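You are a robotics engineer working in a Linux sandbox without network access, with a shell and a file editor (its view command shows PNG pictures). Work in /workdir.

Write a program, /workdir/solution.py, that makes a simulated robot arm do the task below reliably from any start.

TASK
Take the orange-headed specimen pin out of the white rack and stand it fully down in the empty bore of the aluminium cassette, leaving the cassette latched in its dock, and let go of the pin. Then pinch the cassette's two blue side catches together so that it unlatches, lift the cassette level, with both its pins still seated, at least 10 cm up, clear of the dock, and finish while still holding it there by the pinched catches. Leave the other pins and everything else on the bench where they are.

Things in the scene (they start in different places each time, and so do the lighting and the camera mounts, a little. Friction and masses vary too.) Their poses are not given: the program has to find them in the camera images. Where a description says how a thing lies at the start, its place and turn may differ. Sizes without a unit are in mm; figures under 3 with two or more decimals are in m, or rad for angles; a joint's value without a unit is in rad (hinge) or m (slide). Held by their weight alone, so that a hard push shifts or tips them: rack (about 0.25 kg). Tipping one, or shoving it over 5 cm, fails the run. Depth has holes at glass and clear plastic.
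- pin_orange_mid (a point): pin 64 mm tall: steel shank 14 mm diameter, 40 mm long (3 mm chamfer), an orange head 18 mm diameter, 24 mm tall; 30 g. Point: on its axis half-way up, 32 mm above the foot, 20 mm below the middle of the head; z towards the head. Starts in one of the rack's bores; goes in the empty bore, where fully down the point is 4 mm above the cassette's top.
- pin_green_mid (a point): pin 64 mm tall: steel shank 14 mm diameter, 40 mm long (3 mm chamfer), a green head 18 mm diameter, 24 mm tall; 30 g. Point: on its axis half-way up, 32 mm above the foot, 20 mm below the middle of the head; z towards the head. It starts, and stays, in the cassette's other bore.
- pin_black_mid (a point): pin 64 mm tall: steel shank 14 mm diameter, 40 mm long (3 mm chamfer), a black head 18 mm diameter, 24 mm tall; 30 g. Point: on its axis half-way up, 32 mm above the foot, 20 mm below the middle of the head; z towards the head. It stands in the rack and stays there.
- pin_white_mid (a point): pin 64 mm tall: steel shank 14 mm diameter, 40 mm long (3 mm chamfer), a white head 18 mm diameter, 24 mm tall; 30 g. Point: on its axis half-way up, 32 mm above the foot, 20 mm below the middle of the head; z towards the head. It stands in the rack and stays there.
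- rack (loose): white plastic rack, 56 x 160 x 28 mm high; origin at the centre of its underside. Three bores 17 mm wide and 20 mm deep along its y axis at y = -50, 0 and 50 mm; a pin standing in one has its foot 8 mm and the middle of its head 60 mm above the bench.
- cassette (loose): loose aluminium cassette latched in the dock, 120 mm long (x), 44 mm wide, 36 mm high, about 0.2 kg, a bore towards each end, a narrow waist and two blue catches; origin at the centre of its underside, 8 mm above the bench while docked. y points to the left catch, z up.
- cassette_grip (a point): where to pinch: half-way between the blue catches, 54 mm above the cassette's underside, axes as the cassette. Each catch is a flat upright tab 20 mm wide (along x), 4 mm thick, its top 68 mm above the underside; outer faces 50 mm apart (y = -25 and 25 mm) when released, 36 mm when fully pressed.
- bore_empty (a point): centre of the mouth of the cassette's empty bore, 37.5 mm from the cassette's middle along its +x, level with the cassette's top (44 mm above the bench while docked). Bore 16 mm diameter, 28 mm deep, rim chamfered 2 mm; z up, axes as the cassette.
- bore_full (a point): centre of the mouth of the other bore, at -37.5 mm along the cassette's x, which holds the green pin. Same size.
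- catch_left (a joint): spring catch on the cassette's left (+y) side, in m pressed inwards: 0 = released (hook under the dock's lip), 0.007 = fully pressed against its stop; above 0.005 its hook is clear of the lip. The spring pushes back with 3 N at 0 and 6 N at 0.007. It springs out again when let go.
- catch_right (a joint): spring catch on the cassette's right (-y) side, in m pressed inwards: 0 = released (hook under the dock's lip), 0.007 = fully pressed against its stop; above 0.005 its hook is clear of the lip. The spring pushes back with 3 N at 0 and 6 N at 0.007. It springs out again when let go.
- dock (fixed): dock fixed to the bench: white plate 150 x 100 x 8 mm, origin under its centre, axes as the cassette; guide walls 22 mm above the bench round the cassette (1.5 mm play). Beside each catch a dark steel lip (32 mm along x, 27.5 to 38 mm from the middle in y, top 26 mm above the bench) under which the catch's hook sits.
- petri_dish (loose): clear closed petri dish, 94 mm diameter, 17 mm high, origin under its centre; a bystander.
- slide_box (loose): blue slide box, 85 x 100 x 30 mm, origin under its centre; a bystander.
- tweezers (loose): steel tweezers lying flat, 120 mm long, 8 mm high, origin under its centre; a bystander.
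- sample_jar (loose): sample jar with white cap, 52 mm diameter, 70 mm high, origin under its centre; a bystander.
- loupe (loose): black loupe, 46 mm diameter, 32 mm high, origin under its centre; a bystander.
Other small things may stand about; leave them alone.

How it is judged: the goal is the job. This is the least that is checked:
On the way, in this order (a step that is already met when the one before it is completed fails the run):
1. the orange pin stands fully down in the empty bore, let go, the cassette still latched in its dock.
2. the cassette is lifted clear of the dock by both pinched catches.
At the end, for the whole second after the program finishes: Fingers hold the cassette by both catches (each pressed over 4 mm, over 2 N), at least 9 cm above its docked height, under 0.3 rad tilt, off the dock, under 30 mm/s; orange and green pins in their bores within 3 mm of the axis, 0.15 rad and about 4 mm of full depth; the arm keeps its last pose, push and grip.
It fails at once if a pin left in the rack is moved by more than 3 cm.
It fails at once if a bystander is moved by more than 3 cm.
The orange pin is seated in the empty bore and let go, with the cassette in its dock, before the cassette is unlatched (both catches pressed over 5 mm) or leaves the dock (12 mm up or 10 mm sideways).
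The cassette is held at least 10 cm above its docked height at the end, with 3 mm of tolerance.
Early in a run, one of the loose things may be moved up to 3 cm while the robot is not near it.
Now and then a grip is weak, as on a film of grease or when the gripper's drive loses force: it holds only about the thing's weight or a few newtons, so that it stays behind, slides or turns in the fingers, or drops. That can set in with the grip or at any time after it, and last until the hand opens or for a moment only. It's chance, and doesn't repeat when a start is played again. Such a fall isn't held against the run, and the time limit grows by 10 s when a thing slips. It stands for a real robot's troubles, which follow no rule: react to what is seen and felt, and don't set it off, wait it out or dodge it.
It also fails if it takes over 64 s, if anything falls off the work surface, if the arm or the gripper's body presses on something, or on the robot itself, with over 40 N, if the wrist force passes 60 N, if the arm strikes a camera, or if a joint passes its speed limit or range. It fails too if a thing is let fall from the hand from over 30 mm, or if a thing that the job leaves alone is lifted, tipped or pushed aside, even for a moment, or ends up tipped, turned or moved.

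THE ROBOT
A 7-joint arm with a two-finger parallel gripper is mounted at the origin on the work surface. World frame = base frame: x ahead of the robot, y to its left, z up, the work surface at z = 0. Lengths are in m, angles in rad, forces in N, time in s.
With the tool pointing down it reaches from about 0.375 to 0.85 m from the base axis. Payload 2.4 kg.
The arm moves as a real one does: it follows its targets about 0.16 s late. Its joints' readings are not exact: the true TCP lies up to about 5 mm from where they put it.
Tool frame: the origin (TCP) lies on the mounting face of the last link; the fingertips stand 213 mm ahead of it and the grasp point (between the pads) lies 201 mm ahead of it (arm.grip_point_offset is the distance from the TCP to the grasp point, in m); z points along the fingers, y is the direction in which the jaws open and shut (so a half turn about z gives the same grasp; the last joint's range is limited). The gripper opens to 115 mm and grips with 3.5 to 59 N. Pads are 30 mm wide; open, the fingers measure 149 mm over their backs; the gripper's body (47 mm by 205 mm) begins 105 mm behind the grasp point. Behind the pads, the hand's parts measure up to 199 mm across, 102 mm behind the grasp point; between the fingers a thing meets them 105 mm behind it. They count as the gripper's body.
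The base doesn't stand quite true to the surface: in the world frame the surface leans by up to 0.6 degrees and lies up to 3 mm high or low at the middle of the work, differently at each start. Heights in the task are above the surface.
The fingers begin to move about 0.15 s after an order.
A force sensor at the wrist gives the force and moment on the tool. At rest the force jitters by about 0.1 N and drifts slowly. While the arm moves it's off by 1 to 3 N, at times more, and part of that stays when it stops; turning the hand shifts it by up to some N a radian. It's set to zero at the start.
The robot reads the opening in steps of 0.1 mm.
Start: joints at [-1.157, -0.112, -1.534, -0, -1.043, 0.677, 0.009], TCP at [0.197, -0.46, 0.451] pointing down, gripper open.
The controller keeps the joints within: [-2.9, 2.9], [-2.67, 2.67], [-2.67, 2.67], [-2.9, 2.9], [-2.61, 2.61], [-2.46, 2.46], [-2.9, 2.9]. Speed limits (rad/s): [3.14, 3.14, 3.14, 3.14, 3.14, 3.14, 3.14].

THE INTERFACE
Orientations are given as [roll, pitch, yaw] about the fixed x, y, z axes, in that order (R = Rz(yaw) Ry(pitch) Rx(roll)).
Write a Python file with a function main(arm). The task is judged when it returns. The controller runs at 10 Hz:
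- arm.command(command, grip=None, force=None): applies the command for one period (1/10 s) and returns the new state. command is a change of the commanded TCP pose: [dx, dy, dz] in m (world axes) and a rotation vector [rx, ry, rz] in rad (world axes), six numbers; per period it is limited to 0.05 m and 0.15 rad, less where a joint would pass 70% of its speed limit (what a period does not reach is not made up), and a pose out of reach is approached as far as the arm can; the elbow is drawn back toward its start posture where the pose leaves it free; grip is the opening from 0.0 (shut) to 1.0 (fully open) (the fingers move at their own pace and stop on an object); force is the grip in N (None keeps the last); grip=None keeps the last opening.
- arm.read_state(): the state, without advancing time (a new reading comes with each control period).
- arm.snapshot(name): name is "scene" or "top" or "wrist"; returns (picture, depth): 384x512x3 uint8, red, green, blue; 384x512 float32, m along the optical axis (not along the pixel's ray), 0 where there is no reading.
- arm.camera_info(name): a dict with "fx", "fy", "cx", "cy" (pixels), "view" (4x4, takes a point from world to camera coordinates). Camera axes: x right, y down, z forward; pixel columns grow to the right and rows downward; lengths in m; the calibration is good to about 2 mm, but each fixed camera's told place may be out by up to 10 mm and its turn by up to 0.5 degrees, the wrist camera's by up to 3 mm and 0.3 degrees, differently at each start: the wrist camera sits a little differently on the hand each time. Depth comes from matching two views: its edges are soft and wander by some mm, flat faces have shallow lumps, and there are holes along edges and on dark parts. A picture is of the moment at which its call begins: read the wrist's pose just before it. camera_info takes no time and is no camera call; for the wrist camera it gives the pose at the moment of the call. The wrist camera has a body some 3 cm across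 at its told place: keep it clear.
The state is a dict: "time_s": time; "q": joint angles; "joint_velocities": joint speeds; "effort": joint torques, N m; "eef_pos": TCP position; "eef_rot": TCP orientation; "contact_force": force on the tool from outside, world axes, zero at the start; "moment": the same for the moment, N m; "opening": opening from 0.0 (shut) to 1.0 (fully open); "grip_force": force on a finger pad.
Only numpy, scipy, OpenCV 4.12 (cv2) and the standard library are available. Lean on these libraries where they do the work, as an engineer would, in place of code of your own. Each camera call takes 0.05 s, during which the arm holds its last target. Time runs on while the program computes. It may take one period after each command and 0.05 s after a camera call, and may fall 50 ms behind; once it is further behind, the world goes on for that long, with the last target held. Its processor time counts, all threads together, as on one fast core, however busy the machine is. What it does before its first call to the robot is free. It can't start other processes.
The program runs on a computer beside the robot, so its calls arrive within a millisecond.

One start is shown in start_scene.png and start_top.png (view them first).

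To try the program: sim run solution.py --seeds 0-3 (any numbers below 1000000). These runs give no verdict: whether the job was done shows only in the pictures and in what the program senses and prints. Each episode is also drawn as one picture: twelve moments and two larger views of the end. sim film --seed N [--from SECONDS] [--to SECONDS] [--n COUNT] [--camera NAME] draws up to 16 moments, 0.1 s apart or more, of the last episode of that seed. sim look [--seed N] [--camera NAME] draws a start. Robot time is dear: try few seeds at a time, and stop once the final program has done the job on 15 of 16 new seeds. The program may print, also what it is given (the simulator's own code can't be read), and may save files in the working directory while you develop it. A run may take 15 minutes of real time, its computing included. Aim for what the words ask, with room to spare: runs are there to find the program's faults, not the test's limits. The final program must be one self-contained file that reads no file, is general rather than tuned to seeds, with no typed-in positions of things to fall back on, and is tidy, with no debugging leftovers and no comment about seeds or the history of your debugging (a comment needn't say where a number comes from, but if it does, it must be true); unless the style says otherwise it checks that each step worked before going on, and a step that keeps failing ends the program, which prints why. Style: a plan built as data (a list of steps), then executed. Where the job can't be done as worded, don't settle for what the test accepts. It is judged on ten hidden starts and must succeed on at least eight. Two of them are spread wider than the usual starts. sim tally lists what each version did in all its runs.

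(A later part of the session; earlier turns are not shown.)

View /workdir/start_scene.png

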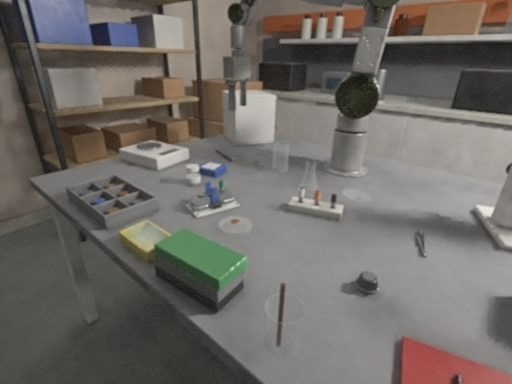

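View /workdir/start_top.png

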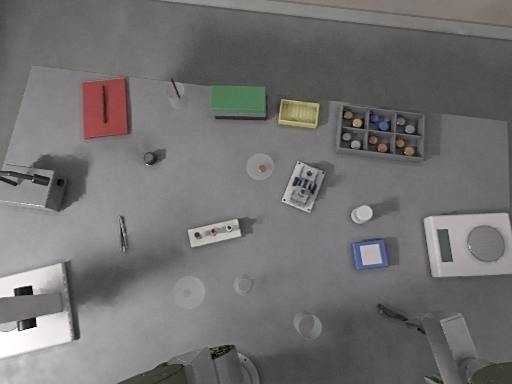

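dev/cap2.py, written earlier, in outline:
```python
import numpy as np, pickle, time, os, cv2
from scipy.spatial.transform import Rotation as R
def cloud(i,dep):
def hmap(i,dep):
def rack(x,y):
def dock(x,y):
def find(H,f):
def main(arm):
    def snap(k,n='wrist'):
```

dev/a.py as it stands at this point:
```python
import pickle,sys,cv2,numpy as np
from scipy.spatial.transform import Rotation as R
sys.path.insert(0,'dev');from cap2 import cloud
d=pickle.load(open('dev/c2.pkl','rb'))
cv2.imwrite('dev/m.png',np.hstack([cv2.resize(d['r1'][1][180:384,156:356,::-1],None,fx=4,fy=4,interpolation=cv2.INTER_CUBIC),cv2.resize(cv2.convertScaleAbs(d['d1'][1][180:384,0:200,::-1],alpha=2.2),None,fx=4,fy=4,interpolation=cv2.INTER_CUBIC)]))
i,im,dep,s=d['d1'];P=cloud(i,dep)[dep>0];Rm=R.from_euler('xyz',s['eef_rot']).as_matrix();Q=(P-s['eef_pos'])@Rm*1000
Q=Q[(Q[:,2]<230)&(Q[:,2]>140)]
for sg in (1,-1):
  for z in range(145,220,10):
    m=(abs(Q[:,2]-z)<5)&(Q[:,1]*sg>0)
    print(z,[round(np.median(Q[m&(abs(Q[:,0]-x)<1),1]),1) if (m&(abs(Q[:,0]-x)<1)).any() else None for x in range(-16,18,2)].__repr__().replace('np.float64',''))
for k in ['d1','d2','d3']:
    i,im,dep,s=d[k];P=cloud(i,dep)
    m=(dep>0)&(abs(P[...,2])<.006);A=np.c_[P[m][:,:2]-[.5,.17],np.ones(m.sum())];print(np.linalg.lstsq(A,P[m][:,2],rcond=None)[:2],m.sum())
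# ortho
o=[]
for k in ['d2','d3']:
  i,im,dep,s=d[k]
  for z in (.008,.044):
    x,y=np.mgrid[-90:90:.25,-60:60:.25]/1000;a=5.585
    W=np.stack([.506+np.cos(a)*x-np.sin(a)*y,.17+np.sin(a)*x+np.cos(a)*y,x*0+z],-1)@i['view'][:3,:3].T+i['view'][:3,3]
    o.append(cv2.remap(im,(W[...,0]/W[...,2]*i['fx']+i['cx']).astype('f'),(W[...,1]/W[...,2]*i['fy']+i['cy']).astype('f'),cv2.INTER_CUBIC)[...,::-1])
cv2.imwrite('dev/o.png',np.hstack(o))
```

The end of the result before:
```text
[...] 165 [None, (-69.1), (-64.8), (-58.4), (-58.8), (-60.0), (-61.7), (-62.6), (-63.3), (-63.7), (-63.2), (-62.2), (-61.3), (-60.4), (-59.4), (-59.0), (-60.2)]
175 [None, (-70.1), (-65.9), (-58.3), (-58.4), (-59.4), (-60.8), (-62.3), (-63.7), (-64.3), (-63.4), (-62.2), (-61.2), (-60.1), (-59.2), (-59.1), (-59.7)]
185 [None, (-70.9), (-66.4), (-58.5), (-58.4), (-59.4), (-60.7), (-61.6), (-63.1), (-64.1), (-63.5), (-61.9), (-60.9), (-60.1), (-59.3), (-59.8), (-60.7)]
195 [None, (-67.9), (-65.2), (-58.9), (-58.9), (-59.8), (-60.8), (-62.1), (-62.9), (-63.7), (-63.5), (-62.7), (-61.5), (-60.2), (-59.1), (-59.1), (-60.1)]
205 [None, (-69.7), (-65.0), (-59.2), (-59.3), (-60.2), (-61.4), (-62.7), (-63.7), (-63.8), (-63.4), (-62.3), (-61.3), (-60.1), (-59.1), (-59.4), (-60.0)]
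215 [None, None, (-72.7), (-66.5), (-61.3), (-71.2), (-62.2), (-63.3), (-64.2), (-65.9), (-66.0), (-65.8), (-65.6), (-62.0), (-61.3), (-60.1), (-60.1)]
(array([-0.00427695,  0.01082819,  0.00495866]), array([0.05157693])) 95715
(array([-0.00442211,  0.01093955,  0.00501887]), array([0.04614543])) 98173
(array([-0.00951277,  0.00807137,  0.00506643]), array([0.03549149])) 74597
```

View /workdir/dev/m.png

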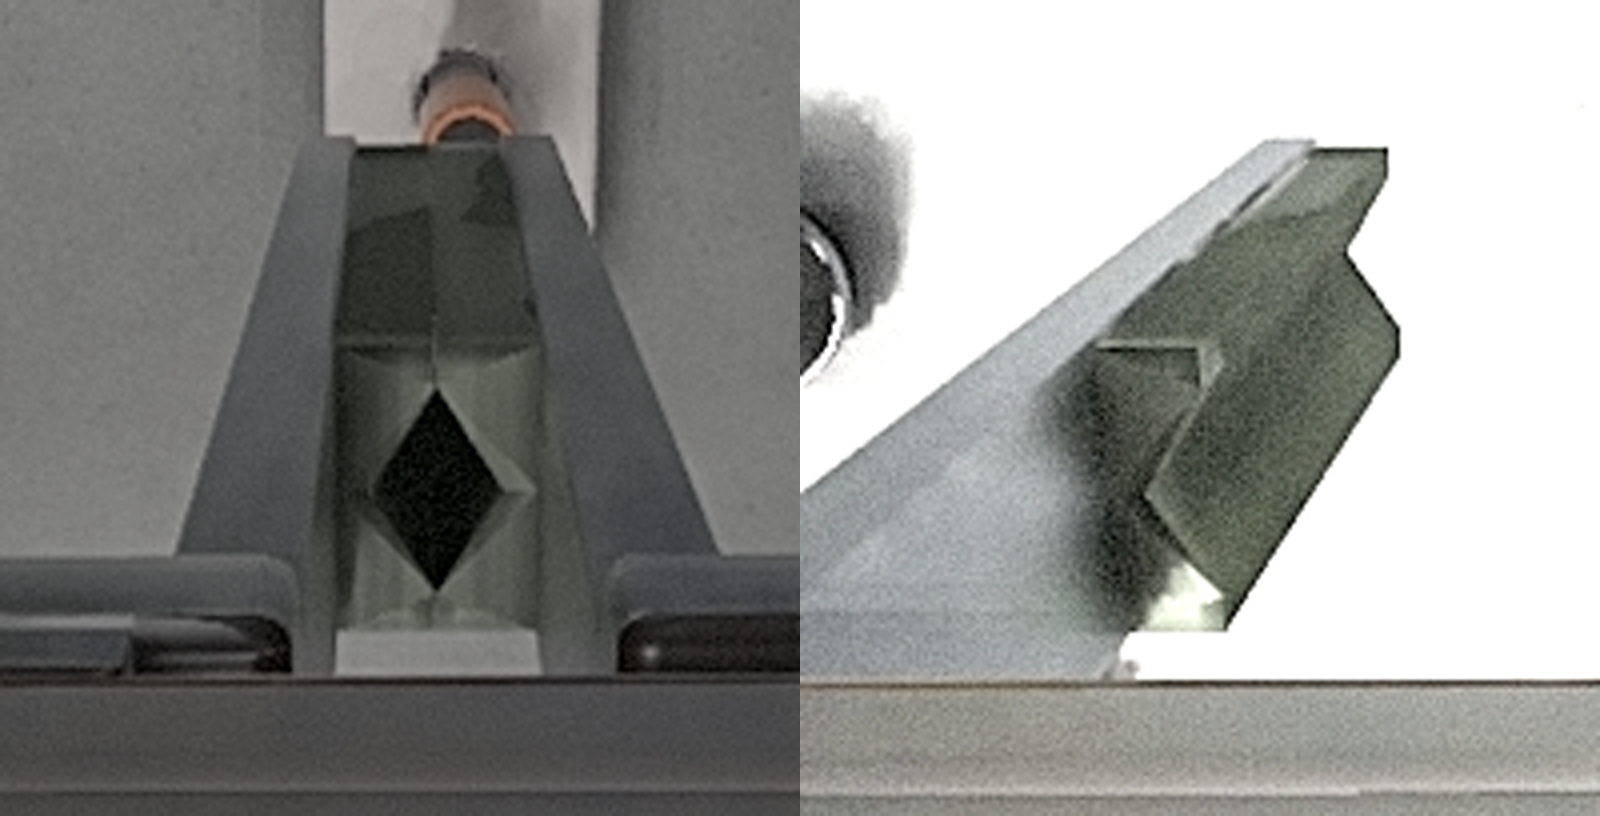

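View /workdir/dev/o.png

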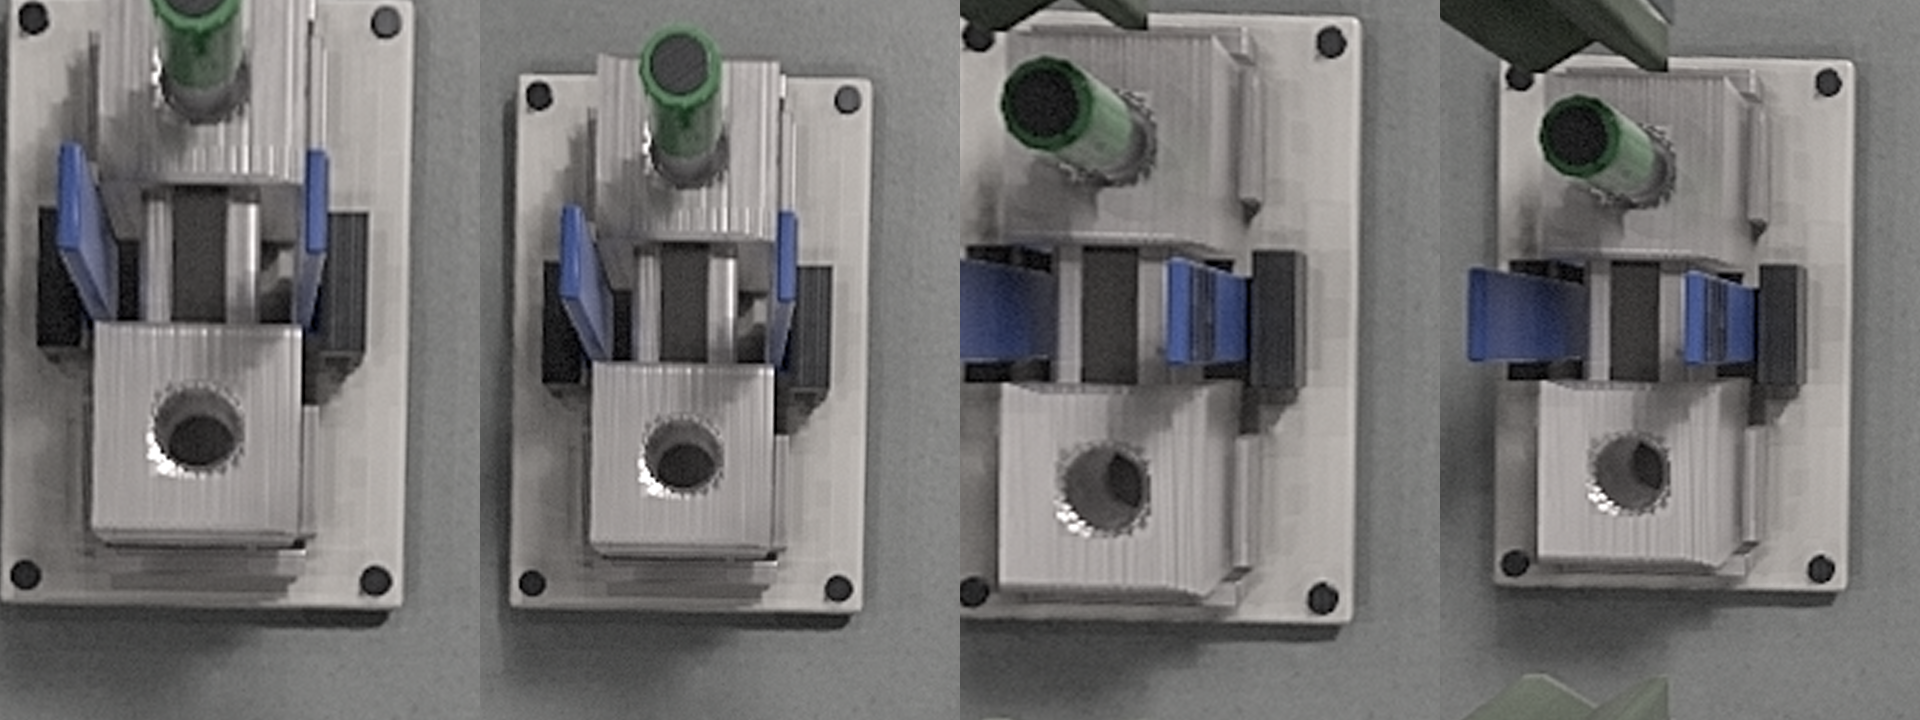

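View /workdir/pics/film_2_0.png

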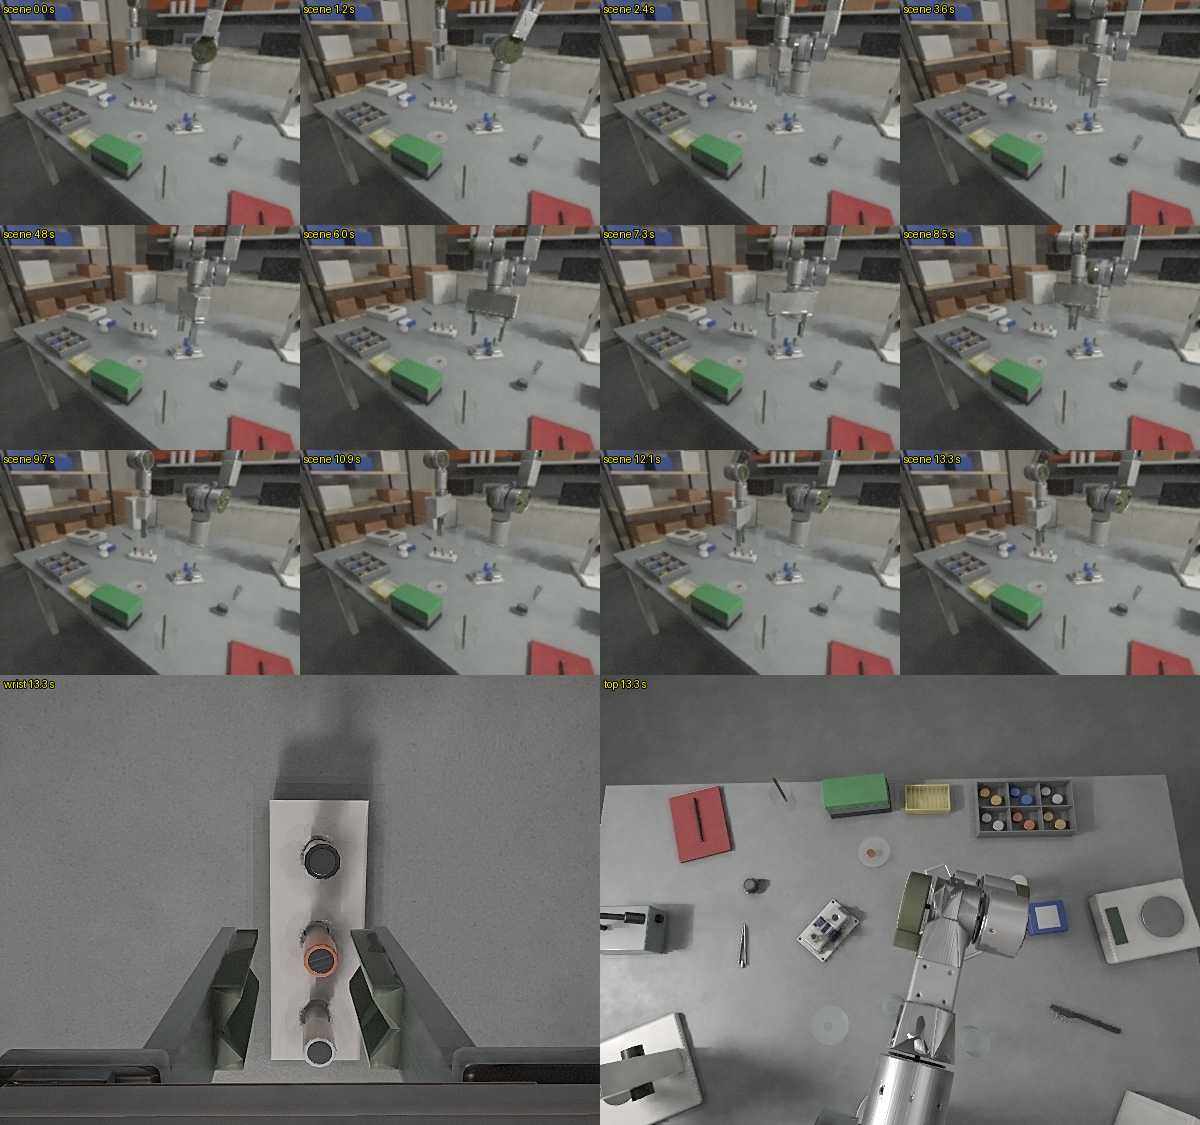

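```bash
cd /workdir; cat > dev/a.py <<'E'
import pickle,sys,cv2,numpy as np,time
from scipy.spatial.transform import Rotation as R
from scipy.optimize import least_squares
sys.path.insert(0,'dev');from cap2 import cloud
np.set_printoptions(precision=2,suppress=True)
d=pickle.load(open('dev/c2.pkl','rb'))
for k in ['d1','d2','d3','r2']:
    i,im,dep,s=d[k];P=cloud(i,dep)[dep>0];Rm=R.from_euler('xyz',s['eef_rot']).as_matrix();Q=(P-s['eef_pos'])@Rm*1000
    half=s['opening']*57.5
    q=Q[(Q[:,2]>162)&(Q[:,2]<200)&(abs(Q[:,0])<13)&(abs(abs(Q[:,1])-half-2)<6)]
    f=lambda p:abs(q[:,1]-p[1])-half-np.maximum(p[2]*(1-abs(q[:,0]-p[0])/p[3]),0)-p[4]
    r=least_squares(f,[0,0,5,11,0],loss='cauchy',f_scale=.5);p=r.x
    q=Q[(Q[:,2]>140)&(Q[:,2]<165)&(abs(abs(Q[:,0]-p[0])-8)<3)&(abs(abs(Q[:,1]-p[1])-half-5)<1.5)]
    print(k,p,len(q),np.percentile(q[:,2],[10,25,50,75]))
def box(p,c,h):
    q=abs(p-c)-h;return np.linalg.norm(np.maximum(q,0),axis=1)+np.minimum(q.max(1),0)
def sdf(p):
    a=np.c_[abs(p[:,0]),p[:,1:]]
    return np.maximum(box(a,[.0375,0,-.018],[.0225,.022,.018]),.0085-np.hypot(a[:,0]-.0375,a[:,1]))
o=[]
for k in ['d1','d2','d3']:
    i,im,dep,s=d[k];P=cloud(i,dep)[dep>0];t=time.time()
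    c=np.array([.506,.17,.049]);r0=R.from_euler('z',5.585)
    for it in range(2):
        L=r0.inv().apply(P-c);L=L[(abs(abs(L[:,0])-.04)<.027)&(abs(L[:,1])<.03)&(L[:,2]>-.008)&(L[:,2]<.004)&(np.hypot(L[:,0]+.0375,L[:,1])>.016)]
        r=least_squares(lambda p:sdf(R.from_rotvec(p[3:]).inv().apply(L-p[:3])),np.zeros(6),loss='soft_l1',f_scale=.001,x_scale=[.001]*3+[.02]*3,xtol=1e-3)
        c=c+r0.apply(r.x[:3]);r0=r0*R.from_rotvec(r.x[3:])
        print(k,len(L),c*1000,r0.as_euler('xyz',degrees=True),time.time()-t)
    x,y=np.mgrid[-70:70:.2,-40:40:.2]/1000
    W=(np.stack([x,y,x*0],-1)@r0.as_matrix().T+c)@i['view'][:3,:3].T+i['view'][:3,3]
    a=cv2.remap(im,(W[...,0]/W[...,2]*i['fx']+i['cx']).astype('f'),(W[...,1]/W[...,2]*i['fy']+i['cy']).astype('f'),cv2.INTER_CUBIC)[...,::-1].copy()
    cv2.circle(a,(200,537),50,(0,0,255));cv2.rectangle(a,(90,425),(310,650),(0,0,255));cv2.rectangle(a,(90,50),(310,275),(0,0,255));o.append(a)
cv2.imwrite('dev/o.png',np.hstack(o))
E
python3 dev/a.py
```

View /workdir/dev/o.png

```text
d1 [ 2.49 -0.96  5.2   9.85  0.5 ] 520 [148.67 149.03 149.49 149.94]
d2 [ 2.45 -1.    4.99  9.44  0.68] 528 [148.64 149.05 149.46 149.93]
d3 [ 2.47 -1.02  5.03  9.56  0.56] 542 [148.62 148.95 149.46 149.91]
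r2 [ 5.31 -1.06  2.42  6.    1.2 ] 454 [148.82 149.13 149.56 150.02]
d1 3613 [497.23 165.79  49.17] [  0.43   0.8  -42.31] 0.05123019218444824
d1 3982 [493.54 168.89  49.28] [  0.33   0.77 -41.59] 0.08175373077392578
d2 5354 [497.43 165.82  49.18] [  0.76   0.88 -41.48] 0.08477997779846191
d2 5912 [493.44 168.95  49.34] [  0.6    0.87 -41.1 ] 0.1544797420501709
d3 5399 [494.95 165.21  49.46] [ -0.02   1.03 -41.16] 0.05296754837036133
d3 6748 [492.08 167.25  49.55] [ -0.05   1.01 -40.69] 0.08957099914550781
```

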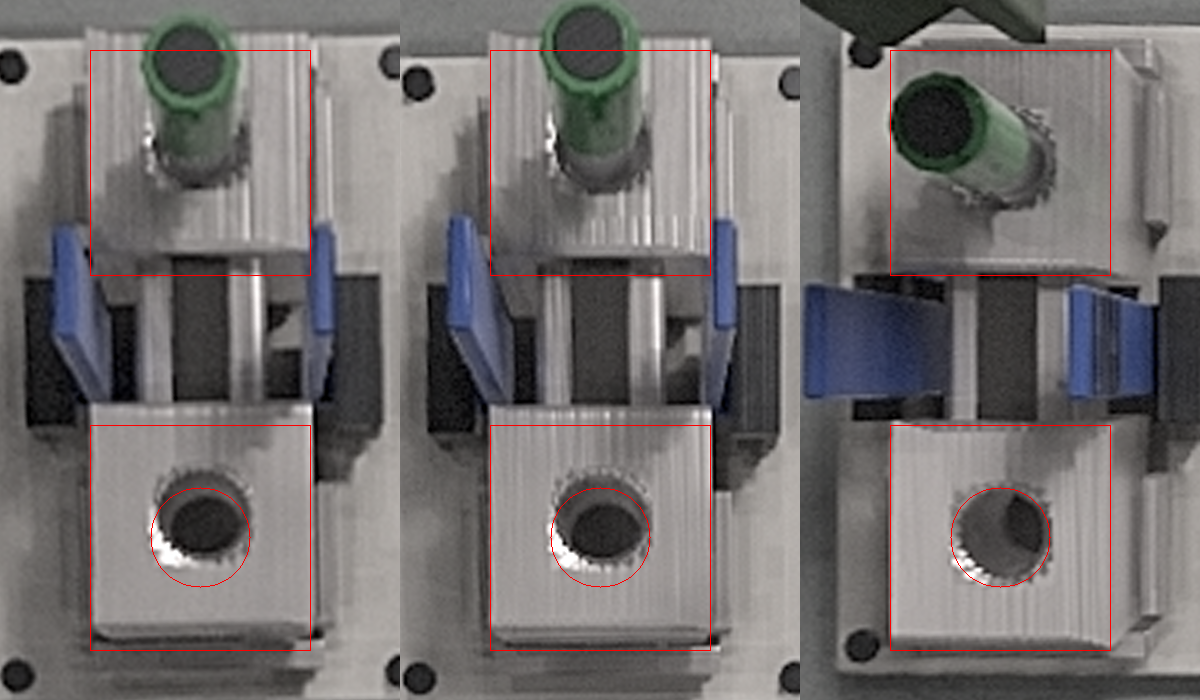

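```bash
cd /workdir; cat > solution.py <<'E'
"""Seat the orange pin in the docked cassette, then unlatch the cassette and hold it up.

The job is the list PLAN at the end of the file. Each step checks its own result and
names the step from which to carry on if it fails. Lengths are in m, forces in N.
"""
from collections import Counter, namedtuple

import cv2
import numpy as np
from scipy import ndimage
from scipy.optimize import least_squares
from scipy.spatial.transform import Rotation

UP = np.array([0.0, 0.0, 1.0])

# Robot
PERIOD = 0.1
STROKE = 0.115
FINGERTIP = 0.012            # beyond the grasp point
PAD_BACK = 0.0495            # the pads' rear face, behind the grasp point
GROOVE_DEPTH, GROOVE_HALF_WIDTH = 0.005, 0.010
CAMERA_ASIDE = 0.068         # from the tool axis, towards the tool's -x

# Things
PIN_LENGTH, HEAD_LENGTH, HEAD_RADIUS = 0.064, 0.024, 0.009
RACK_PIN_TOP = 0.072         # above the bench
DOCKED_TOP = 0.044           # the cassette's top above the bench
BORE_X, BORE_DEPTH = 0.0375, 0.028
CATCH_ABOVE_TOP = 0.018      # where to pinch, above the cassette's top

# Choices
PIN_HOLD = 0.015             # the grasp point below the pin's top
PIN_FORCE, CATCH_FORCE = 25.0, 45.0
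PIN_GAP, CATCH_GAP = 0.036, 0.072
LOOK_HEIGHT = 0.125          # of the grasp point above the bench
CARRY_HEIGHT = 0.150
LIFT = 0.125


class StepFailed(Exception):
    """A step's check did not pass; `resume` overrides the step's usual way back."""

    def __init__(self, why, resume=None):
        super().__init__(why)
        self.resume = resume


def require(condition, why, resume=None):
    if not condition:
        raise StepFailed(why, resume)


# ---------------------------------------------------------------- geometry

class Pose(namedtuple("Pose", "pos rot")):
    def to_world(self, local):
        return self.pos + self.rot.apply(local)

    def to_local(self, world):
        return (world - self.pos) @ self.rot.as_matrix()

    @property
    def yaw(self):
        x_axis = self.rot.apply([1, 0, 0])
        return np.arctan2(x_axis[1], x_axis[0])


def azimuth(point):
    return np.arctan2(point[1], point[0])


def pointing_down(yaw, point):
    """Tool turn for `yaw` or its half turn, whichever keeps the last joint nearer mid-range."""
    middle = np.pi + azimuth(point)
    yaw = middle + (yaw - middle + np.pi / 2) % np.pi - np.pi / 2
    return Rotation.from_euler("xyz", [np.pi, 0, yaw])


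def ease(count):
    return 0.5 - 0.5 * np.cos(np.linspace(0, np.pi, count + 1)[1:])


# ---------------------------------------------------------------- robot

View = namedtuple("View", "points hsv hand")


class Robot:
    """Moves and senses in terms of the grasp point."""

    def __init__(self, arm):
        self.arm = arm
        self.offset = arm.grip_point_offset * UP
        self.state = arm.read_state()
        self.target = self.pose
        self.camera_error = np.zeros(3)

    @property
    def pose(self):
        rot = Rotation.from_euler("xyz", self.state["eef_rot"])
        return Pose(self.state["eef_pos"] + rot.apply(self.offset), rot)

    @property
    def gap(self):
        return self.state["opening"] * STROKE

    @property
    def force(self):
        return np.array(self.state["contact_force"])

    def send(self, pos, rot=None, gap=None, force=None):
        """Spend one period heading for a nearby pose."""
        old = self.target
        rot = old.rot if rot is None else rot
        shift = (pos - rot.apply(self.offset)) - (old.pos - old.rot.apply(self.offset))
        turn = (rot * old.rot.inv()).as_rotvec()
        grip = None if gap is None else gap / STROKE
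        self.state = self.arm.command(np.r_[shift, turn], grip=grip, force=force)
        self.target = Pose(np.array(pos), rot)

    def hold(self, periods=1):
        for _ in range(periods):
            self.send(self.target.pos)

    def settle(self):
        """Wait in free space for the arm to stop, and take where it stands as its target."""
        for _ in range(10):
            before = self.pose.pos
            self.hold()
            if np.linalg.norm(self.pose.pos - before) < 0.0005:
                break
        self.target = self.pose

    def mean_force(self, periods=2):
        readings = []
        for _ in range(periods):
            self.hold()
            readings.append(self.force)
        return np.mean(readings, axis=0)

    def move(self, pos, rot=None, speed=0.25, gap=None, watch=None):
        """Move smoothly, on an arc round the base; `watch` is called every period."""
        start = self.target
        turn = np.zeros(3) if rot is None else (rot * start.rot.inv()).as_rotvec()
        ends = np.array([[np.hypot(*p[:2]), azimuth(p), p[2]] for p in (start.pos, pos)])
        swing = ends[1, 1] - ends[0, 1]
        if abs(turn[2] - swing) > np.pi:
            turn *= 1 - 2 * np.pi / np.linalg.norm(turn)
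        distance = np.linalg.norm(pos - start.pos)
        seconds = max(distance / speed, np.linalg.norm(turn) / 0.85, 2 * np.sqrt(distance), 0.2)
        for share in ease(int(np.ceil(seconds / PERIOD))):
            radius, angle, z = ends[0] + share * (ends[1] - ends[0])
            self.send(np.array([radius * np.cos(angle), radius * np.sin(angle), z]),
                      Rotation.from_rotvec(share * turn) * start.rot, gap)
            if watch:
                watch()

    def arrive(self, pos, rot=None, **options):
        """Move in free space, then take out what error is left."""
        rot = self.target.rot if rot is None else rot
        self.move(pos, rot, **options)
        self.settle()
        if np.linalg.norm(self.pose.pos - pos) > 0.001:
            self.move(pos, rot)
            self.hold(2)
        require(np.linalg.norm(self.pose.pos - pos) < 0.006, "the arm did not reach its goal")

    def set_fingers(self, gap, force=None, each_period=None):
        """Open or close, and wait until the fingers have stopped."""
        self.send(self.target.pos, gap=gap, force=force)
        for count in range(25):
            before = self.gap
            (each_period or self.hold)()
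            if count >= 2 and abs(self.gap - before) < 0.0003:
                break

    def look(self, camera="wrist"):
        """The pixels that have depth, as world points with their colours."""
        self.state = self.arm.read_state()
        hand, info = self.pose, self.arm.camera_info(camera)
        picture, depth = self.arm.snapshot(camera)
        rows, cols = np.nonzero(depth)
        z = depth[rows, cols]
        local = np.c_[(cols - info["cx"]) / info["fx"] * z, (rows - info["cy"]) / info["fy"] * z, z]
        to_world = np.linalg.inv(info["view"])
        points = local @ to_world[:3, :3].T + to_world[:3, 3]
        if camera == "wrist":
            points -= hand.rot.apply(self.camera_error)
        return View(points, cv2.cvtColor(picture, cv2.COLOR_RGB2HSV)[rows, cols], hand)


# ---------------------------------------------------------------- perception

def fit_pads(view, gap):
    """Where the wrist camera sees the grasp point, in the tool frame, from the pads' grooves."""
    local = view.hand.to_local(view.points)
    x, y, z = local.T
    faces = local[(z > -0.039) & (z < 0) & (abs(x) < 0.013) & (abs(abs(y) - gap / 2 - 0.002) < 0.006)]
    require(len(faces) > 500, "the wrist camera does not see the pads")

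    def misfit(p):
        groove = GROOVE_DEPTH * np.maximum(1 - abs(faces[:, 0] - p[0]) / GROOVE_HALF_WIDTH, 0)
        return abs(faces[:, 1] - p[1]) - gap / 2 - p[2] - groove

    dx, dy, _ = least_squares(misfit, np.zeros(3), loss="cauchy", f_scale=0.0005, x_scale=0.001).x
    rear = ((abs(z + PAD_BACK) < 0.012) & (abs(abs(x - dx) - 0.008) < 0.003)
            & (abs(abs(y - dy) - gap / 2 - 0.005) < 0.0015))
    require(rear.sum() > 50, "the wrist camera does not see the pads' rear faces")
    return np.array([dx, dy, np.median(z[rear]) + PAD_BACK])


def fit_bench(points):
    """Coefficients (a, b, c) of the bench's plane z = a x + b y + c."""
    sample = points[::11]
    sample = sample[abs(sample[:, 2]) < 0.03]
    terms = np.c_[sample[:, :2], np.ones(len(sample))]
    plane = np.array([0, 0, np.median(sample[:, 2])])
    for band in (0.012, 0.006, 0.003):
        near = abs(sample[:, 2] - terms @ plane) < band
        plane = np.linalg.lstsq(terms[near], sample[near, 2], rcond=None)[0]
    return plane


def bench_height(plane, points):
    return points[..., :2] @ plane[:2] + plane[2]


def rack_relief(x, y):
    height = 0.028 * ((abs(x) < 0.028) & (abs(y) < 0.080))
    for bore in (-0.05, 0, 0.05):
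        height[np.hypot(x, y - bore) < HEAD_RADIUS] = RACK_PIN_TOP
    return height, (abs(x) < 0.045) & (abs(y) < 0.097)


def dock_relief(x, y):
    x_size, y_size = abs(x), abs(y)
    height = 0.008 * ((x_size < 0.075) & (y_size < 0.050))
    height[(x_size < 0.065) & (y_size < 0.027)] = 0.022
    height[(x_size < 0.016) & (y_size < 0.038)] = 0.026
    height[(x_size < 0.060) & (y_size < 0.022)] = DOCKED_TOP
    height[(x_size < 0.010) & (abs(y_size - 0.023) < 0.004)] = 0.070
    height[np.hypot(x + BORE_X, y) < HEAD_RADIUS] = 0.080
    return height, (x_size < 0.085) & (y_size < 0.060)


class Template:
    """A thing's height map at a range of turns, to be matched against the bench's."""

    CELL, HALF, TURN_STEP, WORST_RMS = 0.004, 26, np.radians(6), 0.012

    def __init__(self, name, relief, turn_range):
        self.name = name
        self.turned = []
        x, y = np.mgrid[-self.HALF:self.HALF + 1, -self.HALF:self.HALF + 1] * self.CELL
        for yaw in np.arange(0, turn_range, self.TURN_STEP):
            c, s = np.cos(yaw), np.sin(yaw)
            height, mask = relief(c * x + s * y, c * y - s * x)
            self.turned.append((yaw, cv2.GaussianBlur(np.float32(height), (0, 0), 0.8), np.float32(mask)))

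    def find(self, points, plane, low, high):
        """The pose on the bench that fits best, in the rectangle from `low` to `high`."""
        shape = np.ceil(np.subtract(high, low) / self.CELL).astype(int)
        cells = np.floor((points[:, :2] - low) / self.CELL).astype(int)
        heights = points[:, 2] - bench_height(plane, points)
        keep = (cells >= 0).all(axis=1) & (cells < shape).all(axis=1) & (heights < 0.1)
        index = np.ravel_multi_index(cells[keep].T, shape)
        counts = np.bincount(index, minlength=shape.prod()).reshape(shape)
        sums = np.bincount(index, heights[keep], shape.prod()).reshape(shape)
        nearest = ndimage.distance_transform_edt(counts == 0, return_distances=False, return_indices=True)
        relief = np.float32(sums / np.maximum(counts, 1))[tuple(nearest)]
        matches = []
        for yaw, height, mask in self.turned:
            cost = cv2.matchTemplate(relief, height, cv2.TM_SQDIFF, mask=mask) / mask.sum()
            matches.append((cost.min(), yaw, np.unravel_index(cost.argmin(), cost.shape)))
        cost, yaw, corner = min(matches)
        require(cost < self.WORST_RMS ** 2, f"nothing in view has the shape of the {self.name}")
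        centre = low + (np.array(corner) + self.HALF + 0.5) * self.CELL
        return Pose(np.r_[centre, bench_height(plane, centre)], Rotation.from_euler("z", yaw))

    def find_near(self, points, plane, guess):
        return self.find(points, plane, guess[:2] - 0.16, guess[:2] + 0.16)


RACK = Template("rack", rack_relief, np.pi)
DOCK = Template("docked cassette", dock_relief, 2 * np.pi)


def cassette_distance(local):
    """Signed distance to the cassette's two bored end blocks; origin in the middle of its top."""
    folded = np.c_[abs(local[:, 0]) - BORE_X, local[:, 1], local[:, 2] + 0.018]
    beyond = abs(folded) - [0.0225, 0.022, 0.018]
    block = np.linalg.norm(np.maximum(beyond, 0), axis=1) + np.minimum(beyond.max(axis=1), 0)
    return np.maximum(block, 0.0085 - np.hypot(folded[:, 0], folded[:, 1]))


def fit_cassette(points, guess):
    """Refine the pose of the cassette's top against the points on it and just below its edges."""
    pose = guess
    points = points[np.linalg.norm(points - guess.pos, axis=1) < 0.085]
    for _ in range(5):
        local = pose.to_local(points)
        x, y, z = local.T
        near = local[(abs(abs(x) - 0.040) < 0.027) & (abs(y) < 0.030) & (z > -0.008) & (z < 0.004)
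                     & (np.hypot(x + BORE_X, y) > 0.016)][::2]
        require(len(near) > 400, "too little of the cassette's top is in view")
        fit = least_squares(
            lambda p: cassette_distance(Pose(p[:3], Rotation.from_rotvec(p[3:])).to_local(near)),
            np.zeros(6), loss="soft_l1", f_scale=0.001, x_scale=[0.001] * 3 + [0.02] * 3, ftol=1e-3)
        pose = Pose(pose.to_world(fit.x[:3]), pose.rot * Rotation.from_rotvec(fit.x[3:]))
        if np.linalg.norm(fit.x[:3]) < 0.0004:
            break
    require(np.median(abs(fit.fun)) < 0.0015, "the cassette's shape does not fit what is seen")
    return pose


def is_orange(hsv):
    return (hsv[:, 0] >= 3) & (hsv[:, 0] <= 22) & (hsv[:, 1] > 85) & (hsv[:, 2] > 45)


def find_standing_pin(view, near, radius):
    """The middle of the top of the orange head that stands close to `near`, or None."""
    points = view.points
    around = (np.linalg.norm(points[:, :2] - near[:2], axis=1) < radius) & (abs(points[:, 2] - near[2]) < 0.03)
    orange = points[around & is_orange(view.hsv)]
    if len(orange) < 25:
        return None
    top = np.median(orange, axis=0)
    for _ in range(3):
        head = points[around & (np.linalg.norm(points[:, :2] - top[:2], axis=1) < 0.013)]
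        level = np.percentile(head[:, 2], 80)
        top = np.r_[head[head[:, 2] > level - 0.004, :2].mean(axis=0), level]
    return top


# ---------------------------------------------------------------- steps

class Job:
    """The robot and what it has found out so far."""

    def __init__(self, arm):
        self.robot = Robot(arm)
        self.rack = self.dock = self.cassette = self.pin_top = self.bench = None

    @property
    def bore(self):
        return self.cassette.to_world([BORE_X, 0, 0])

    @property
    def cassette_turn(self):
        """Tool turn square to the cassette, jaws across it."""
        rot = pointing_down(self.cassette.yaw, self.cassette.pos)
        return Rotation.align_vectors([self.cassette.rot.apply(UP)], [UP])[0] * rot

    def look_at(self, point, rot, gap):
        """Bring the wrist camera nearly over a point on the bench and take a view."""
        robot = self.robot
        goal = point + LOOK_HEIGHT * UP + rot.apply([CAMERA_ASIDE - 0.020, 0, 0])
        if robot.target.pos[2] < goal[2] - 0.02:
            robot.move(np.r_[robot.target.pos[:2], goal[2]])
        if robot.target.pos[2] > goal[2] + 0.08:
            robot.move(goal + 0.08 * UP, rot, speed=0.3, gap=gap)
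        robot.move(goal, rot, gap=gap)
        robot.settle()
        view = robot.look()
        self.bench = fit_bench(view.points)
        return view


def survey(job):
    robot = job.robot
    points = robot.look("top").points
    low, high = np.array([0.25, -0.55]), np.array([0.90, 0.55])
    points = points[((points[:, :2] > low) & (points[:, :2] < high)).all(axis=1)]
    plane = fit_bench(points)
    job.rack = RACK.find(points, plane, low, high)
    job.dock = DOCK.find(points, plane, low, high)
    robot.settle()


def calibrate_camera(job):
    robot = job.robot
    error = robot.camera_error + fit_pads(robot.look(), robot.gap)
    require(np.linalg.norm(error) < 0.008, "the pads are not where the wrist camera should see them")
    robot.camera_error = error


def measure_cassette(job):
    view = job.look_at(job.dock.pos, pointing_down(job.dock.yaw, job.dock.pos), STROKE)
    job.dock = DOCK.find_near(view.points, job.bench, job.dock.pos)
    job.cassette = fit_cassette(view.points, Pose(job.dock.pos + DOCKED_TOP * UP, job.dock.rot))


def locate_pin(job):
    view = job.look_at(job.rack.pos, pointing_down(job.rack.yaw + np.pi / 2, job.rack.pos), 0.08)
    job.rack = RACK.find_near(view.points, job.bench, job.rack.pos)
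    job.pin_top = find_standing_pin(view, job.rack.pos + RACK_PIN_TOP * UP, 0.07)
    require(job.pin_top is not None, "no orange pin stands in the rack")


def grasp_pin(job):
    robot = job.robot
    rot = pointing_down(job.rack.yaw + np.pi / 2, job.rack.pos)
    robot.move(job.pin_top + 0.03 * UP, rot, gap=PIN_GAP)
    robot.settle()
    top = find_standing_pin(robot.look(), job.pin_top, 0.02)
    require(top is not None and np.linalg.norm(top - job.pin_top) < 0.005, "the pin has moved")
    robot.arrive(top - PIN_HOLD * UP, rot, speed=0.08)
    robot.set_fingers(0, PIN_FORCE)
    require(0.006 < robot.gap < 0.014, "the fingers did not close on the pin's head")


def carry_pin(job):
    robot = job.robot
    robot.move(np.r_[robot.target.pos[:2], job.rack.pos[2] + CARRY_HEIGHT], speed=0.12)
    robot.look()
    require(robot.gap > 0.006, "the pin stayed behind")
    robot.move(np.r_[job.bore[:2], job.dock.pos[2] + CARRY_HEIGHT], job.cassette_turn)
    robot.look()
    require(robot.gap > 0.006, "the pin was lost")


def insert_pin(job):
    robot = job.robot
    axis = job.cassette.rot.apply(UP)
    mouth = job.bore + (PIN_LENGTH - PIN_HOLD) * axis
    robot.arrive(mouth + 0.006 * axis, speed=0.12)
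    robot.look()
    zero = robot.mean_force()
    while True:
        depth = (mouth - robot.target.pos) @ axis
        push = robot.force - zero
        if push[2] > 4 or depth > BORE_DEPTH + 0.008:
            break
        advance = 0.002 if 0.005 < depth < BORE_DEPTH - 0.005 else 0.001
        robot.send(robot.target.pos - advance * axis)
    robot.hold(3)
    print("depth", (mouth - robot.pose.pos) @ axis)
    robot.set_fingers(PIN_GAP)


def check_pin(job):
    measure_cassette(job)
    top = find_standing_pin(job.robot.look(), job.bore + 0.036 * UP, 0.02)
    print(job.cassette.to_local(top))


def pinch_catches(job):
    robot = job.robot
    grip = job.cassette.to_world([0, 0, CATCH_ABOVE_TOP])
    robot.move(grip + 0.045 * UP, job.cassette_turn, gap=CATCH_GAP)
    robot.arrive(grip, speed=0.08)
    robot.set_fingers(0, CATCH_FORCE)
    robot.look()


def lift_cassette(job):
    robot = job.robot
    robot.move(robot.target.pos + 0.02 * UP, speed=0.02)
    robot.move(robot.target.pos + (LIFT - 0.02) * UP, speed=0.08)
    robot.settle()
    robot.look()


Step = namedtuple("Step", "action resume tries")

PLAN = [
    Step(survey, survey, 3),
    Step(calibrate_camera, calibrate_camera, 3),
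    Step(measure_cassette, measure_cassette, 3),
    Step(locate_pin, locate_pin, 1),
    Step(grasp_pin, locate_pin, 1),
    Step(carry_pin, locate_pin, 1),
    Step(insert_pin, locate_pin, 1),
    Step(check_pin, locate_pin, 1),
    Step(pinch_catches, locate_pin, 1),
    Step(lift_cassette, locate_pin, 1),
]


def main(arm):
    job = Job(arm)
    actions = [step.action for step in PLAN]
    failures = Counter()
    index = 0
    while index < len(PLAN):
        step = PLAN[index]
        try:
            step.action(job)
            index += 1
        except StepFailed as failure:
            failures[index] += 1
            print(f"{step.action.__name__} failed: {failure}")
            if failures[index] >= step.tries:
                print("Giving up.")
                return
            index = actions.index(failure.resume or step.resume)
    print("Done.")
E
cat > dev/wrap.py <<'E'

# ---- dev wrapper
import pickle as _pk, time as _tm, functools as _ft, traceback as _tb
_main=main
class _Arm:
    def __init__(s,a): s.a=a; s.grip_point_offset=a.grip_point_offset; s.log=[]; s.snaps=[]; s.step=''; s.job=None
    def read_state(s): return s.a.read_state()
    def camera_info(s,n): return s.a.camera_info(n)
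    def command(s,c,grip=None,force=None):
        st=s.a.command(c,grip=grip,force=force); s.log.append((s.step,st,s.job.robot.target.pos.copy(),grip)); return st
    def snapshot(s,n):
        st=s.a.read_state();i=s.a.camera_info(n);r=s.a.snapshot(n);s.snaps.append((s.step,n,st,i,r[0],r[1],s.job.robot.camera_error.copy()));return r
_J=Job
def main(arm):
    global Job
    a=_Arm(arm)
    def Job(x):
        a.job=_J(x);return a.job
    import sys
    names={s.action.__name__ for s in PLAN}
    class W:
        def __init__(s,f): s.f=f; s.__name__=f.__name__
        def __eq__(s,o): return getattr(o,'f',o) is s.f
        def __call__(s,j):
            a.step=s.__name__; a.order.append('%s@%.1f'%(a.step,arm.read_state()['time_s']))
            if a.step in HOOK: return HOOK.pop(a.step)(j,s.f)
            return s.f(j)
    a.order=[]
    PLAN[:]=[s._replace(action=W(s.action)) for s in PLAN]
    try: _main(a)
    except Exception: print(_tb.format_exc())
    j=a.job; tag='%d_%d'%(j.dock.pos[0]*1000,j.dock.pos[1]*1000) if j.dock else 'x'
    print(' '.join(a.order)); print('tag',tag,'cam',(j.robot.camera_error*1000).round(1))
    _pk.dump((a.log,a.snaps),open('/workdir/dev/log_%s.pkl'%tag,'wb'))
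HOOK={}
E
cat > dev/log.py <<'E'
import pickle,sys,numpy as np,cv2
from scipy.spatial.transform import Rotation as R
np.set_printoptions(precision=1,suppress=True,linewidth=200)
log,snaps=pickle.load(open('dev/log_%s.pkl'%sys.argv[1],'rb'))
for st,s,t,g in log:
    if any(k in st for k in sys.argv[2:]):
        p=s['eef_pos']+R.from_euler('xyz',s['eef_rot']).apply([0,0,.2013])
        print(st[:8],'%.2f'%s['time_s'],p*1000,(t-p)*1000,s['contact_force'],'%.1f %.1f'%(s['opening']*115,s['grip_force']))
ims=[]
for st,n,s,i,im,dep,e in snaps[-20:]:
    im=im[...,::-1].copy();cv2.putText(im,'%s %.1f'%(st,s['time_s']),(5,20),0,.6,(0,255,255),2);ims.append(im)
while len(ims)%4: ims.append(ims[0]*0)
cv2.imwrite('dev/m.png',np.vstack([np.hstack(ims[k:k+4]) for k in range(0,len(ims),4)]))
E
cat solution.py dev/wrap.py > dev/run.py; sim run dev/run.py --seeds 1
```

```text
seed 1: ran (10.18 s, 0.33 s of it while the program computed)
  peaks (forces smoothed over 0.04 s; joint_speed as a share of its limit): {'wrist_N': 1.45, 'joint_speed': 0.26}
  printed:
    grasp_pin failed: the fingers did not close on the pin's head
    Giving up.
    survey@0.0 calibrate_camera@0.4 measure_cassette@0.5 locate_pin@3.4 grasp_pin@6.1
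    tag 465_-294 cam [ 1.9  1.9 -2.3]
seed 1 drawn, picture: /workdir/pics/film_3_1.png
1 run
```

```bash
cd /workdir; python3 dev/log.py 465_-294 grasp
```

View /workdir/pics/film_3_1.png

```text
grasp_pi 6.23 [619.9 259.5 114.7] [-0.  -0.5 -0.1] [-2.4  4.6  0. ] 80.0 0.0
grasp_pi 6.33 [620.3 262.6 113.8] [-0.5  0.7 -1.1] [-2.4  3.9 -0.4] 77.3 0.0
grasp_pi 6.43 [620.  270.7 110.3] [-0.5  3.2 -2.3] [-1.2  5.1  0.8] 66.6 0.0
grasp_pi 6.53 [618.6 280.5 105.2] [ 0.4  3.9 -1.7] [-1.9  5.4 -0.3] 54.4 0.0
grasp_pi 6.63 [617.5 287.  101.6] [ 1.3  1.8 -0.1] [-2.   5.  -0.3] 42.1 0.0
grasp_pi 6.73 [617.8 289.1 101.2] [ 1.  -0.3  0.3] [-2.4  4.2  0.2] 36.7 0.0
grasp_pi 6.83 [618.5 289.5 101.9] [ 0.2 -0.7 -0.4] [-2.1  4.7 -0.4] 36.1 0.0
grasp_pi 6.93 [618.6 289.5 101.9] [ 0.2 -0.7 -0.4] [-2.4  4.8 -0.2] 36.0 0.0
grasp_pi 7.08 [618.6 289.5 102. ] [-0.1 -0.1 -0.1] [-2.   4.6  0.4] 36.0 0.0
grasp_pi 7.18 [619.  289.7 101. ] [-0.4 -0.3 -2.1] [-3.1  4.6 -0.2] 36.0 0.0
grasp_pi 7.28 [621.9 291.   97. ] [-3.1 -1.7 -6.5] [-1.4  3.6  0.7] 36.0 0.0
grasp_pi 7.38 [620.8 290.6  85.9] [-1.8 -1.5 -6.7] [-3.   4.3  0.5] 36.0 0.0
grasp_pi 7.48 [618.7 289.5  72.5] [ 0.5 -0.5 -4.8] [-1.9  4.2  0. ] 36.0 0.0
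grasp_pi 7.58 [618.2 289.3  62.8] [ 1.1 -0.5 -3.3] [-2.5  4.6 -0.5] 36.0 0.0
grasp_pi 7.68 [618.3 289.3  57.8] [ 1.1 -0.5 -1.4] [-2.1  3.7 -0.3] 36.0 0.0
grasp_pi 7.78 [619.  289.7  56.8] [ 0.4 -0.9 -0.4] [-2.2  4.1  0.2] 36.0 0.0
grasp_pi 7.88 [619.6 290.   57. ] [-0.3 -1.2 -0.6] [-1.9  4.7  0.1] 36.0 0.0
grasp_pi 7.98 [619.5 289.9  56.8] [-0.2 -1.1 -0.4] [-2.1  4.4  0. ] 36.0 0.0
grasp_pi 8.08 [619.6 290.   56.9] [-0.1 -0.1 -0. ] [-2.   4.5  0.2] 36.0 0.0
grasp_pi 8.18 [619.4 289.9  56.4] [ 0.  -0.5  0.2] [-1.7  4.7 -0.1] 36.0 0.0
grasp_pi 8.28 [619.3 289.4  55.9] [ 0.  -0.6  0.5] [-2.5  4.9  0.2] 36.0 0.0
grasp_pi 8.38 [619.6 288.6  55.8] [-0.3  0.2  0.6] [-2.1  4.5  0.3] 36.0 0.0
grasp_pi 8.48 [620.  288.4  55.8] [-0.6  0.4  0.6] [-1.9  4.7 -0.2] 36.0 0.0
grasp_pi 8.58 [619.9 288.4  55.7] [-0.6  0.4  0.7] [-2.1  4.8 -0. ] 33.3 0.0
grasp_pi 8.68 [619.5 288.2  55.6] [-0.2  0.6  0.8] [-2.2  4.6 -0.2] 22.6 0.0
grasp_pi 8.78 [619.3 288.1  55.6] [-0.   0.7  0.8] [-2.2  4.7 -0.1] 17.3 25.0
grasp_pi 8.88 [619.3 288.   55.6] [-0.   0.8  0.8] [-2.   4.7  0.3] 17.3 25.0
```

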